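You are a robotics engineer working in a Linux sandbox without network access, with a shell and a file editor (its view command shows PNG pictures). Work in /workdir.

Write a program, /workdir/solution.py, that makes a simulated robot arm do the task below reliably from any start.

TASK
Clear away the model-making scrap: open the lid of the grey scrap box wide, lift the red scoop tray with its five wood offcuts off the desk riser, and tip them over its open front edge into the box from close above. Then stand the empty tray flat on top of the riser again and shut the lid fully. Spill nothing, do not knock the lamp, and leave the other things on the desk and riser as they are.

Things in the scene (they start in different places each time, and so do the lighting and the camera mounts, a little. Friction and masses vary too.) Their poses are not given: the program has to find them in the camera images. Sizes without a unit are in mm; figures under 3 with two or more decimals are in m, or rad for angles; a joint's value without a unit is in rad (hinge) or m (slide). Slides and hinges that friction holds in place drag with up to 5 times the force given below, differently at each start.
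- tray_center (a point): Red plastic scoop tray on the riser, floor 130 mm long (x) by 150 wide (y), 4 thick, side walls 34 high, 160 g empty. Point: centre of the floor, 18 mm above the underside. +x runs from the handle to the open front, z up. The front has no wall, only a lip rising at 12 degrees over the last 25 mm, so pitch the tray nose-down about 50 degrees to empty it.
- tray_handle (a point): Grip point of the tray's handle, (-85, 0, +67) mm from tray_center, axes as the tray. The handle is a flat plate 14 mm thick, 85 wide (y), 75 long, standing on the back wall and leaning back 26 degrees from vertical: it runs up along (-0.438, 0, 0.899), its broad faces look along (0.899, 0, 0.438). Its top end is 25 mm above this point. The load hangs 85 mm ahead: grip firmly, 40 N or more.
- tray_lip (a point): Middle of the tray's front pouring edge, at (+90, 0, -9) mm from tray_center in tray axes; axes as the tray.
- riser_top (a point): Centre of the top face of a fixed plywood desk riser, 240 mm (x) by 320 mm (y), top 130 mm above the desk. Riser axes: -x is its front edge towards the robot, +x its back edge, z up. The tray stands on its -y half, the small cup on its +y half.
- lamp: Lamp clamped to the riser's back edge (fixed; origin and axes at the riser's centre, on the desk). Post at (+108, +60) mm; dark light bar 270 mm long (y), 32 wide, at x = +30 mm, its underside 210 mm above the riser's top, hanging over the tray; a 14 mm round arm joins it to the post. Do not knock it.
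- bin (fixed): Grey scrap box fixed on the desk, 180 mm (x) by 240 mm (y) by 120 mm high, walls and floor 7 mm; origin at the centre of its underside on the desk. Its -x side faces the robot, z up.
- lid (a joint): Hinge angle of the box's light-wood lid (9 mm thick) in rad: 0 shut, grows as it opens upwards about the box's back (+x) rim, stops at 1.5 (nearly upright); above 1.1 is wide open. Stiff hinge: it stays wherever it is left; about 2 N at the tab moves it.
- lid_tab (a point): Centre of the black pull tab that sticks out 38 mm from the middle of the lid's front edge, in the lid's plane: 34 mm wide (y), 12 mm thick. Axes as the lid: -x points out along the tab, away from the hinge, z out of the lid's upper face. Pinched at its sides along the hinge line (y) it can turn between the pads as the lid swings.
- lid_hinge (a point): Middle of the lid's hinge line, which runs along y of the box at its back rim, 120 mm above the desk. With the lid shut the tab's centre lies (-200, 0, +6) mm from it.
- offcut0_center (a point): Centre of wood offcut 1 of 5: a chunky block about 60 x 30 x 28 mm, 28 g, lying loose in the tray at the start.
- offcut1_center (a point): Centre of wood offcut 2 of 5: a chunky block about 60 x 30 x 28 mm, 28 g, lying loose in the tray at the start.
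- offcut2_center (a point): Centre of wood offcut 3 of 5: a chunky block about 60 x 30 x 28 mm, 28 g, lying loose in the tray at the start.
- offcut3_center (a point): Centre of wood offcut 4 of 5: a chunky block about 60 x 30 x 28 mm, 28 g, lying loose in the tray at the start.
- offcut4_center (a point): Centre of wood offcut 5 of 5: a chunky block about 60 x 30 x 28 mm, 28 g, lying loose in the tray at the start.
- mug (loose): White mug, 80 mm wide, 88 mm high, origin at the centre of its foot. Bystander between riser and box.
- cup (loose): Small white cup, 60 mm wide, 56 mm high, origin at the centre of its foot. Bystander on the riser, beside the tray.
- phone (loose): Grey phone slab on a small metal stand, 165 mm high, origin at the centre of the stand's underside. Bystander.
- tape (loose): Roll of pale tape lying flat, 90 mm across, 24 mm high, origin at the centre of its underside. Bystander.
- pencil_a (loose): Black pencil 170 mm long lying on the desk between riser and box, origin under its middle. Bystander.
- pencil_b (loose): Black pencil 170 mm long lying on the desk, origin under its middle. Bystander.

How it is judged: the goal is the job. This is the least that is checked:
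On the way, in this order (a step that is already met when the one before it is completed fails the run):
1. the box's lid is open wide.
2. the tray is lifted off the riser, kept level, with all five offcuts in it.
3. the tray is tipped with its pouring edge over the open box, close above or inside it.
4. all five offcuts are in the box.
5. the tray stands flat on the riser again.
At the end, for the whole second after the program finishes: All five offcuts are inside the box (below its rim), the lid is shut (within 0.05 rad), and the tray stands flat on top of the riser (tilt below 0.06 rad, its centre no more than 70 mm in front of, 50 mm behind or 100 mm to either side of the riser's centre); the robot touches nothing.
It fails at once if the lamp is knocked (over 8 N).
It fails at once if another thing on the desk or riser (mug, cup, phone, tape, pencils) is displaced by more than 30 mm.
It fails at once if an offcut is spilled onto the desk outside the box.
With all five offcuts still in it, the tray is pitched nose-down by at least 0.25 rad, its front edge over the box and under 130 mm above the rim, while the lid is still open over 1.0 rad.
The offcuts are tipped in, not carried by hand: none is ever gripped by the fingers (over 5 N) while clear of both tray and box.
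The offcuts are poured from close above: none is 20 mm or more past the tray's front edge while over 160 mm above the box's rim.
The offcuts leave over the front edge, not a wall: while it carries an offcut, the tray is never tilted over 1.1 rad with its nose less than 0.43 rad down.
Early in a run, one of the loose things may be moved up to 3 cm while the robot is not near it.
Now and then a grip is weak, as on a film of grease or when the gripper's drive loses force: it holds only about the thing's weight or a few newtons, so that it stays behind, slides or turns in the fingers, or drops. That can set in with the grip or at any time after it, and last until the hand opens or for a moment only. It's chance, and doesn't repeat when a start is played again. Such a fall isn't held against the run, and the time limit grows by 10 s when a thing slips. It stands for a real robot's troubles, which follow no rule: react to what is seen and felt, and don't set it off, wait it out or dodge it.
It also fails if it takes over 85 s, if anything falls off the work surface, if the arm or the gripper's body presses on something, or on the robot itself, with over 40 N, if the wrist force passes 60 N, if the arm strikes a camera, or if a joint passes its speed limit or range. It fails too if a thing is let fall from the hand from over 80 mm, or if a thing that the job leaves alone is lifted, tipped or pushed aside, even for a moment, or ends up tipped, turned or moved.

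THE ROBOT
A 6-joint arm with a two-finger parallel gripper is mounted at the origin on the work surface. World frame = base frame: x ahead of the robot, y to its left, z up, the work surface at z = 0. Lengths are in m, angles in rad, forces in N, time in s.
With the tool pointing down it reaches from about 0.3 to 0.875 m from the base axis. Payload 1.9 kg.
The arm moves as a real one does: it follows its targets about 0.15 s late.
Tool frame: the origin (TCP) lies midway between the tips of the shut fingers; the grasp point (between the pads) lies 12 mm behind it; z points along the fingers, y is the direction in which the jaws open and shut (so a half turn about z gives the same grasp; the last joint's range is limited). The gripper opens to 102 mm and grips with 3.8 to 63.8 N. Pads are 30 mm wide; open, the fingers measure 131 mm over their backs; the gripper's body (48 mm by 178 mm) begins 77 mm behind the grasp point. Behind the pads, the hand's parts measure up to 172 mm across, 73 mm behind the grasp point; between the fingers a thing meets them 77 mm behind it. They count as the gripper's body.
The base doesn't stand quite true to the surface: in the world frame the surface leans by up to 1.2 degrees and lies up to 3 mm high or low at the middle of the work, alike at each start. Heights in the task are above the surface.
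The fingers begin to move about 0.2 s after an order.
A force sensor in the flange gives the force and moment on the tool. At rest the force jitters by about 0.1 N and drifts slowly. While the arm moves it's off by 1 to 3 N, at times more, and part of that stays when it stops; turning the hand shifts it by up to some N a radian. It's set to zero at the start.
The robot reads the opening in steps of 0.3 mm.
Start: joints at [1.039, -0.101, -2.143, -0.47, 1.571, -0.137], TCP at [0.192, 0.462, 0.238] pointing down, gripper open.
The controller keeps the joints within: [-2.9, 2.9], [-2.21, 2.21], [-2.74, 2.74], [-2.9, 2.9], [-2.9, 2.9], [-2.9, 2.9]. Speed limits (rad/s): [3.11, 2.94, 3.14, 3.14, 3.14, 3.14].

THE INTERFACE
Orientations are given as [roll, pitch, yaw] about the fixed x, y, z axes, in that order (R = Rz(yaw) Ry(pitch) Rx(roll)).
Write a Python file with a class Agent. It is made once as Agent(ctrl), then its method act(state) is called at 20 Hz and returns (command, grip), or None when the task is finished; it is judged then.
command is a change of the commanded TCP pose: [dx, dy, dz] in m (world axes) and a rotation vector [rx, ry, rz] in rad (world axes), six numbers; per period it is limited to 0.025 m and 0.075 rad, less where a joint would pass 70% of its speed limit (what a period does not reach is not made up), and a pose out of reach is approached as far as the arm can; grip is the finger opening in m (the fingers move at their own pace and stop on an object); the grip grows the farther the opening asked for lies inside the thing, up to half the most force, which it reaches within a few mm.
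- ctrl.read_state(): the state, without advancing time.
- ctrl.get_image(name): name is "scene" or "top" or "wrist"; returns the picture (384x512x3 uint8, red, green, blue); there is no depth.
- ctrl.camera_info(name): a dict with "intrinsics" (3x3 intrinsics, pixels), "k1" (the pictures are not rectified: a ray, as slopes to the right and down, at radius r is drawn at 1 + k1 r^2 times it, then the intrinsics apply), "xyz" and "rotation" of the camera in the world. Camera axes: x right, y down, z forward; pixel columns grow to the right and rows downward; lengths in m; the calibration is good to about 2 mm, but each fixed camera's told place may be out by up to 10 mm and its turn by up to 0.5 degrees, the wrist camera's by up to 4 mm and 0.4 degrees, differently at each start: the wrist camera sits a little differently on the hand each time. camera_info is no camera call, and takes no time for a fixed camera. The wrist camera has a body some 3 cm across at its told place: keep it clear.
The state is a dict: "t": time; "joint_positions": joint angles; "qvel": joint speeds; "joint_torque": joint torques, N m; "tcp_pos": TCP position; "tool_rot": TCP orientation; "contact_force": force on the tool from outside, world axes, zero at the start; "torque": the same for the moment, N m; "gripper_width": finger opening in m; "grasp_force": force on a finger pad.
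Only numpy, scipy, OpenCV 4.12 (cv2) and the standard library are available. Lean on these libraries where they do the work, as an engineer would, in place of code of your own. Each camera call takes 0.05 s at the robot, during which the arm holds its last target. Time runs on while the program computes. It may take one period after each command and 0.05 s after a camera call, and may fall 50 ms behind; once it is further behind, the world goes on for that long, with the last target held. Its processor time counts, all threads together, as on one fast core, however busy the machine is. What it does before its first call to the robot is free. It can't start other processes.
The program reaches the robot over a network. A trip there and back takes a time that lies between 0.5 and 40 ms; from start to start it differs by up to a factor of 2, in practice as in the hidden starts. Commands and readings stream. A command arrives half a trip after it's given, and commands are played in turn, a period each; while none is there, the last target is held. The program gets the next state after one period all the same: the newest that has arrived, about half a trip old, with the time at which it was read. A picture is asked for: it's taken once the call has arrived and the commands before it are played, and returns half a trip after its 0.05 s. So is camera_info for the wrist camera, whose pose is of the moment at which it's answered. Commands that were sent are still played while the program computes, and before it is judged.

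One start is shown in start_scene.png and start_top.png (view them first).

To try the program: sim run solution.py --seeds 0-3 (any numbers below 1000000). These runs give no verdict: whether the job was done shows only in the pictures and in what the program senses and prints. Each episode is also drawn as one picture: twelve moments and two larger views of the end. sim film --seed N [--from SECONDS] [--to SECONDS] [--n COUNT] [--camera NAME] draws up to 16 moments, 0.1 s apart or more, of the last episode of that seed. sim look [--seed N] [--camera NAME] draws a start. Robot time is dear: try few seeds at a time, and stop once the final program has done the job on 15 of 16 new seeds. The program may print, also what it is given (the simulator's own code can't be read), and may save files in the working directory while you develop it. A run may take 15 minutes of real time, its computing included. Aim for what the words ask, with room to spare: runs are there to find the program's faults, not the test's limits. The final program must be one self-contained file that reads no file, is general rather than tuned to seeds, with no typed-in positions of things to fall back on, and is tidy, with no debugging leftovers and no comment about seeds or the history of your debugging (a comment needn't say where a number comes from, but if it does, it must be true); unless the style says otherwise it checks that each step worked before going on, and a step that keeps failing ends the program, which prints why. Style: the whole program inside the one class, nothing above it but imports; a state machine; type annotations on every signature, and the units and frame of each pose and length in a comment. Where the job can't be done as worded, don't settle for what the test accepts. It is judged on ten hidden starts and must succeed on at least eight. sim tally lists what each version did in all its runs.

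View /workdir/start_scene.png

View /workdir/start_top.png

```bash
cd /workdir; ls -la; sim --help; sim run --help; sim look --help; sim film --help; nproc; python3 -V
```

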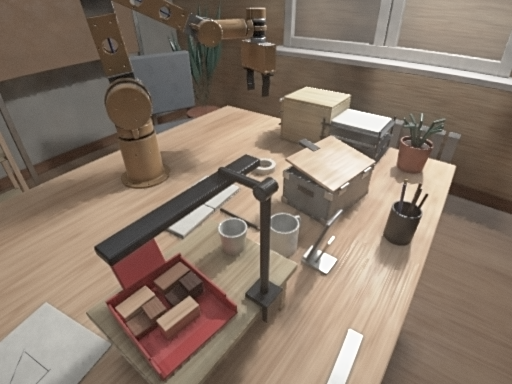

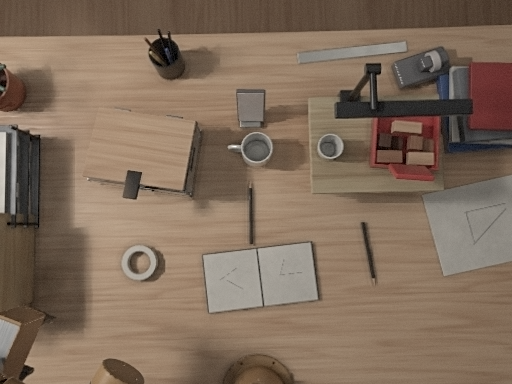

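```text
total 548
drwxr-xr-x  3 agent agent   4096 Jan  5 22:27 .
drwxr-xr-x 23 root  root    4096 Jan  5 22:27 ..
drwxr-xr-x  2 agent agent   4096 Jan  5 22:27 pics
-rw-r--r--  1 agent agent 281215 Jan  1  1970 start_scene.png
-rw-r--r--  1 agent agent 263531 Jan  1  1970 start_top.png
usage: sim [-h] {run,look,film,tally} ...

positional arguments:
  {run,look,film,tally}

options:
  -h, --help            show this help message and exit
usage: sim run [-h] [--seeds SEEDS] [--film] program

positional arguments:
  program

options:
  -h, --help     show this help message and exit
  --seeds SEEDS
  --film
usage: sim look [-h] [--seed SEED] [--camera CAMERA]

options:
  -h, --help       show this help message and exit
  --seed SEED
  --camera CAMERA
usage: sim film [-h] [--seed SEED] [--from START] [--to STOP] [--n N]
                [--camera CAMERA]

options:
  -h, --help       show this help message and exit
  --seed SEED
  --from START
  --to STOP
  --n N
  --camera CAMERA
4
Python 3.13.15
```

```bash
cd /workdir; for s in 0 1 2 3 4 5; do sim look --seed $s --camera top; done; sim look --seed 1; ls pics; sim tally; python3 -c "import matplotlib, PIL"
```

```text
picture: /workdir/pics/look_1.png
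picture: /workdir/pics/look_2.png
picture: /workdir/pics/look_3.png
picture: /workdir/pics/look_4.png
picture: /workdir/pics/look_5.png
picture: /workdir/pics/look_6.png
picture: /workdir/pics/look_7.png
look_1.png
look_2.png
look_3.png
look_4.png
look_5.png
look_6.png
look_7.png
no runs yet
Traceback (most recent call last):
  File "<string>", line 1, in <module>
    import matplotlib, PIL
ModuleNotFoundError: No module named 'matplotlib'
```

```bash
cd /workdir; python3 -c "
import cv2,numpy as np
I=[cv2.imread(f'pics/look_{i}.png') for i in range(1,8)]
print([i.shape for i in I])
cv2.imwrite('m.png',np.vstack([np.hstack(I[0:2]),np.hstack(I[2:4]),np.hstack(I[4:6])]))"
```

View /workdir/m.png

View /workdir/pics/look_7.png

```text
[(384, 512, 3), (384, 512, 3), (384, 512, 3), (384, 512, 3), (384, 512, 3), (384, 512, 3), (384, 512, 3)]
```

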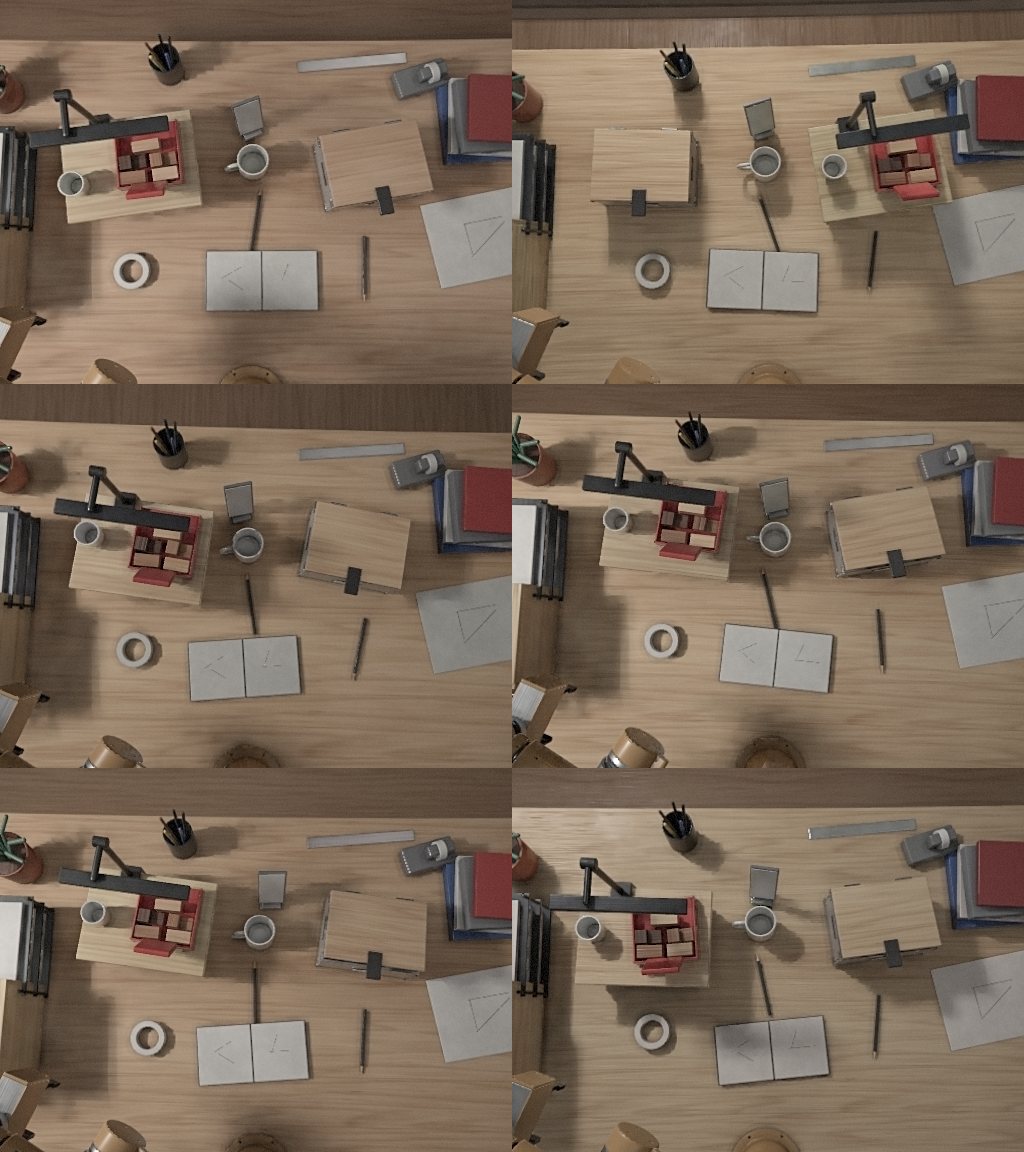

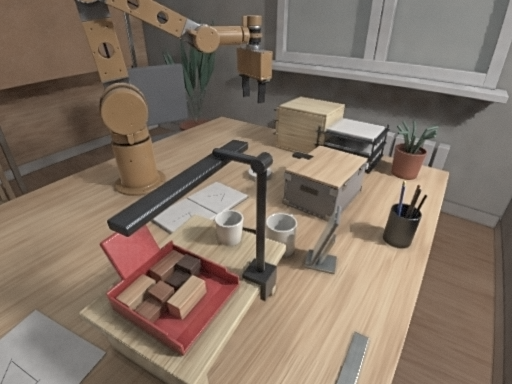

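```bash
cd /workdir; mkdir -p d; cat > probe.py <<'E'
import numpy as np, pickle, time, os
from scipy.spatial.transform import Rotation as R
class Agent:
    def __init__(s,c):
        s.c=c; s.log=[]; s.im=[]; s.k=0
    def snap(s):
        s.im.append({n:(s.c.get_image(n),s.c.camera_info(n)) for n in ('scene','top','wrist')}|{'st':s.c.read_state()})
    def act(s,st):
        if s.k==0:
            s.snap(); print(st)
            for n in ('scene','top','wrist'): print(n,s.im[0][n][1])
        s.log.append(st); s.k+=1
        seg=[[.006,-.006,.006,0,0,0],[.003,-.012,0,0,0,-.02],[0,0,0,0,-.025,0],[0,-.004,0,.02,0,0],[0,0,-.003,0,0,.03]]
        i,j=divmod(s.k,35)
        if i>=len(seg):
            s.snap()
            pickle.dump((s.log,s.im),open('/workdir/d/probe.pkl','wb')); return None
        if j==34: s.snap()
        return (seg[i] if j<25 else [0]*6),0.1 if i<3 else 0.0
E
sim run probe.py --seeds 0; ls d
```

```text
seed 0: ran (11.51 s)
  peaks (forces smoothed over 0.04 s; joint_speed as a share of its limit): {'wrist_N': 1.5, 'joint_speed': 0.27}
  printed:
    {'t': 0.0, 'joint_positions': array([ 1.03899441, -0.10128674, -2.14341302, -0.4697918 ,  1.57079446,
           -0.13700495]), 'qvel': array([ 3.83650785e-04, -2.24109213e-04, -7.29726671e-04, -2.57615687e-04,
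           -4.53372500e-04,  5.29367759e-05]), 'joint_torque': array([ 1.37152204e-01, -1.84384243e+01,  1.93226070e+01, -4.50586781e+00,
            1.57397906e-02,  1.47104377e-03]), 'tcp_pos': array([0.19204905, 0.46111519, 0.2378897 ]), 'tool_rot': array([-3.14138442e+00,  1.52399035e-03,  1.17599952e+00]), 'contact_force': array([0., 0., 0.]), 'torque': array([-3.02623582e-05, -4.25801048e-04,  2.57571482e-04]), 'grasp_force': 0.0, 'gripper_width': 0.101898}
    scene {'intrinsics': array([[292.04832902,   0.        , 256.37340521],
           [  0.        , 292.04832902, 193.25256994],
           [  0.        ,   0.        ,   1.        ]]), 'k1': -0.07225456612381963, 'xyz': array([ 0.89218555, -0.50313095,  0.59082406]), 'rotation': array([-2.19208465e+00, -1.40909570e-03,  6.28901570e-01])}
    top {'intrinsics': array([[477.72521418,   0.        , 254.77592767],
           [  0.        , 477.72521418, 186.57428592],
           [  0.        ,   0.        ,   1.        ]]), 'k1': 0.050019685881860954, 'xyz': array([0.39351126, 0.00544009, 1.27832735]), 'rotation': array([-3.01436469, -0.01139886, -1.58102019])}
    wrist {'intrinsics': array([[377.48959448,   0.        , 258.54359546],
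           [  0.        , 377.48959448, 187.35123905],
           [  0.        ,   0.        ,   1.        ]]), 'k1': -0.006872328035050731, 'xyz': array([0.23809933, 0.5194532 , 0.40861765]), 'rotation': array([ 2.89311823e+00, -1.33865743e-03, -3.94644805e-01])}
seed 0 drawn, picture: /workdir/pics/film_1_0.png
1 run
probe.pkl
```

```bash
cd /workdir; cat > a.py <<'E'
import pickle,numpy as np,cv2
from scipy.spatial.transform import Rotation as R
np.set_printoptions(precision=4,suppress=True,linewidth=200)
log,im=pickle.load(open('d/probe.pkl','rb'))
for s in log[::8]: print(round(s['t'],2),s['joint_positions'],s['tcp_pos'],s['tool_rot'],s['contact_force'],round(s['gripper_width'],4))
for i in im:
    st=i['st'];Rt=R.from_euler('xyz',st['tool_rot']);c=i['wrist'][1]
    print(Rt.inv().apply(c['xyz']-st['tcp_pos']),(Rt.inv()*R.from_euler('xyz',c['rotation'])).as_matrix().ravel())
cv2.imwrite('m.png',np.vstack([np.hstack([i['wrist'][0] for i in im[k:k+3]]) for k in (0,3)])[...,::-1])
E
python3 a.py
```

View /workdir/m.png

View /workdir/pics/film_1_0.png

```text
0.0 [ 1.039  -0.1013 -2.1434 -0.4698  1.5708 -0.137 ] [0.192  0.4611 0.2379] [-3.1414  0.0015  1.176 ] [0. 0. 0.] 0.1019
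0.61 [ 0.9571 -0.1844 -2.1238 -0.3696  1.5708 -0.2194] [0.2213 0.4327 0.2679] [ 3.1414 -0.001   1.1766] [-1.0036  0.437   0.2293] 0.0999
1.01 [ 0.8141 -0.2802 -2.0578 -0.2085  1.5708 -0.3615] [0.2693 0.3847 0.3159] [ 3.141  -0.0017  1.1756] [ 0.3978  0.7311 -0.949 ] 0.0999
1.41 [ 0.667  -0.322  -1.9522 -0.0613  1.5708 -0.5085] [0.3172 0.3367 0.3638] [ 3.1407 -0.0016  1.1755] [-0.2851  1.8068 -0.9859] 0.0999
1.81 [ 0.6097 -0.3238 -1.9015 -0.0069  1.5708 -0.5666] [0.3356 0.3177 0.3821] [-3.1416  0.      1.1763] [ 0.1639  0.7972 -0.8517] 0.0999
2.42 [ 0.5347 -0.3693 -1.9309  0.0109  1.5708 -0.5862] [0.345  0.2837 0.3821] [-3.1407  0.0014  1.1209] [-0.0044  0.7371 -1.0904] 0.0999
2.83 [ 0.3054 -0.4704 -1.9893  0.0502  1.5708 -0.6549] [0.3694 0.1881 0.3834] [ 3.1406 -0.0013  0.9603] [0.6544 0.6425 0.3154] 0.0999
3.23 [ 0.06   -0.5035 -2.0072  0.0653  1.5708 -0.7398] [0.3934 0.0921 0.3834] [ 3.1403 -0.0014  0.7998] [ 1.8908 -2.1504  0.7351] 0.0999
3.62 [-0.1218 -0.4796 -1.9967  0.0564  1.5707 -0.7976] [0.4102 0.0186 0.3816] [-3.1397  0.002   0.6758] [ 2.3496 -2.0166 -1.3033] 0.0999
4.24 [-0.1234 -0.4849 -2.0061  0.0354  1.5723 -0.8012] [0.4127 0.018  0.3829] [ 3.1325 -0.0109  0.6779] [ 3.2599 -1.4315  0.6832] 0.0999
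4.64 [-0.1387 -0.6216 -2.1888 -0.1905  1.5976 -0.8134] [0.4117 0.018  0.3832] [ 3.0177 -0.1523  0.6867] [ 2.928  -1.2816  0.3769] 0.0999
5.04 [-0.1592 -0.7443 -2.3844 -0.4609  1.6321 -0.8242] [0.4117 0.018  0.3833] [ 2.8853 -0.3055  0.7169] [ 2.4416 -1.7825  1.2691] 0.0999
5.44 [-0.1839 -0.8173 -2.5703 -0.7668  1.6732 -0.83  ] [0.4116 0.0179 0.383 ] [ 2.7427 -0.4504  0.7695] [ 1.5515 -1.4653  2.5718] 0.0999
6.06 [-0.1895 -0.8224 -2.6014 -0.8245  1.6812 -0.8305] [0.4114 0.0176 0.3825] [ 2.7176 -0.4738  0.78  ] [ 2.3806 -1.0971  1.992 ] 0.0999
6.46 [-0.3285 -0.8501 -2.5943 -0.7516  1.837  -0.8953] [ 0.4112 -0.0013  0.3816] [ 2.7983 -0.5395  0.7422] [ 1.791  -1.2125  2.1404] 0.0576
6.86 [-0.5402 -0.8618 -2.5544 -0.5897  2.0665 -1.0132] [ 0.4111 -0.0338  0.3821] [ 2.9429 -0.6421  0.6597] [ 2.3082 -1.4873  4.1059] 0.0003
7.26 [-0.7136 -0.8216 -2.4797 -0.3864  2.2516 -1.1477] [ 0.4111 -0.0658  0.3822] [ 3.1124 -0.7334  0.5519] [ 1.8942 -1.3472  3.3058] 0.0003
7.66 [-0.788  -0.7797 -2.4268 -0.2685  2.3295 -1.2227] [ 0.4112 -0.0823  0.3823] [-3.0705 -0.7753  0.4825] [ 2.6042 -1.6777  3.9952] 0.0003
8.27 [-0.7918 -0.7508 -2.3959 -0.2036  2.3406 -1.316 ] [ 0.4112 -0.0815  0.377 ] [-3.0725 -0.7759  0.5483] [ 1.846  -1.898   4.4493] 0.0003
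8.67 [-0.7955 -0.6071 -2.2724  0.0068  2.3437 -1.6411] [ 0.4114 -0.0828  0.3533] [-3.0685 -0.7755  0.7745] [ 0.6975 -2.5095  3.4285] 0.0003
9.07 [-0.7738 -0.4422 -2.1414  0.1734  2.3    -1.9332] [ 0.4115 -0.0829  0.3292] [-3.0681 -0.7757  1.0134] [-0.958  -2.2353  4.6475] 0.0003
9.47 [-0.7409 -0.3    -2.0361  0.2754  2.2387 -2.1414] [ 0.4118 -0.0827  0.3076] [-3.0623 -0.778   1.2128] [-0.5588 -1.8835  3.9525] 0.0003
[ 0.0713  0.02   -0.1708] [ 0.0002 -0.9697 -0.2444  1.     -0.0002  0.0015 -0.0015 -0.2444  0.9697]
[ 0.0713  0.02   -0.1708] [ 0.0002 -0.9697 -0.2444  1.     -0.0002  0.0015 -0.0015 -0.2444  0.9697]
[ 0.0713  0.02   -0.1708] [ 0.0001 -0.9697 -0.2444  1.     -0.0002  0.0015 -0.0015 -0.2444  0.9697]
[ 0.0713  0.02   -0.1708] [ 0.0002 -0.9697 -0.2444  1.     -0.0002  0.0015 -0.0015 -0.2444  0.9697]
[ 0.0713  0.02   -0.1708] [ 0.0002 -0.9697 -0.2444  1.     -0.0002  0.0015 -0.0015 -0.2444  0.9697]
[ 0.0713  0.02   -0.1708] [ 0.0002 -0.9697 -0.2444  1.     -0.0002  0.0015 -0.0016 -0.2444  0.9697]
[ 0.0713  0.02   -0.1708] [ 0.0002 -0.9697 -0.2444  1.     -0.0002  0.0015 -0.0015 -0.2444  0.9697]
```

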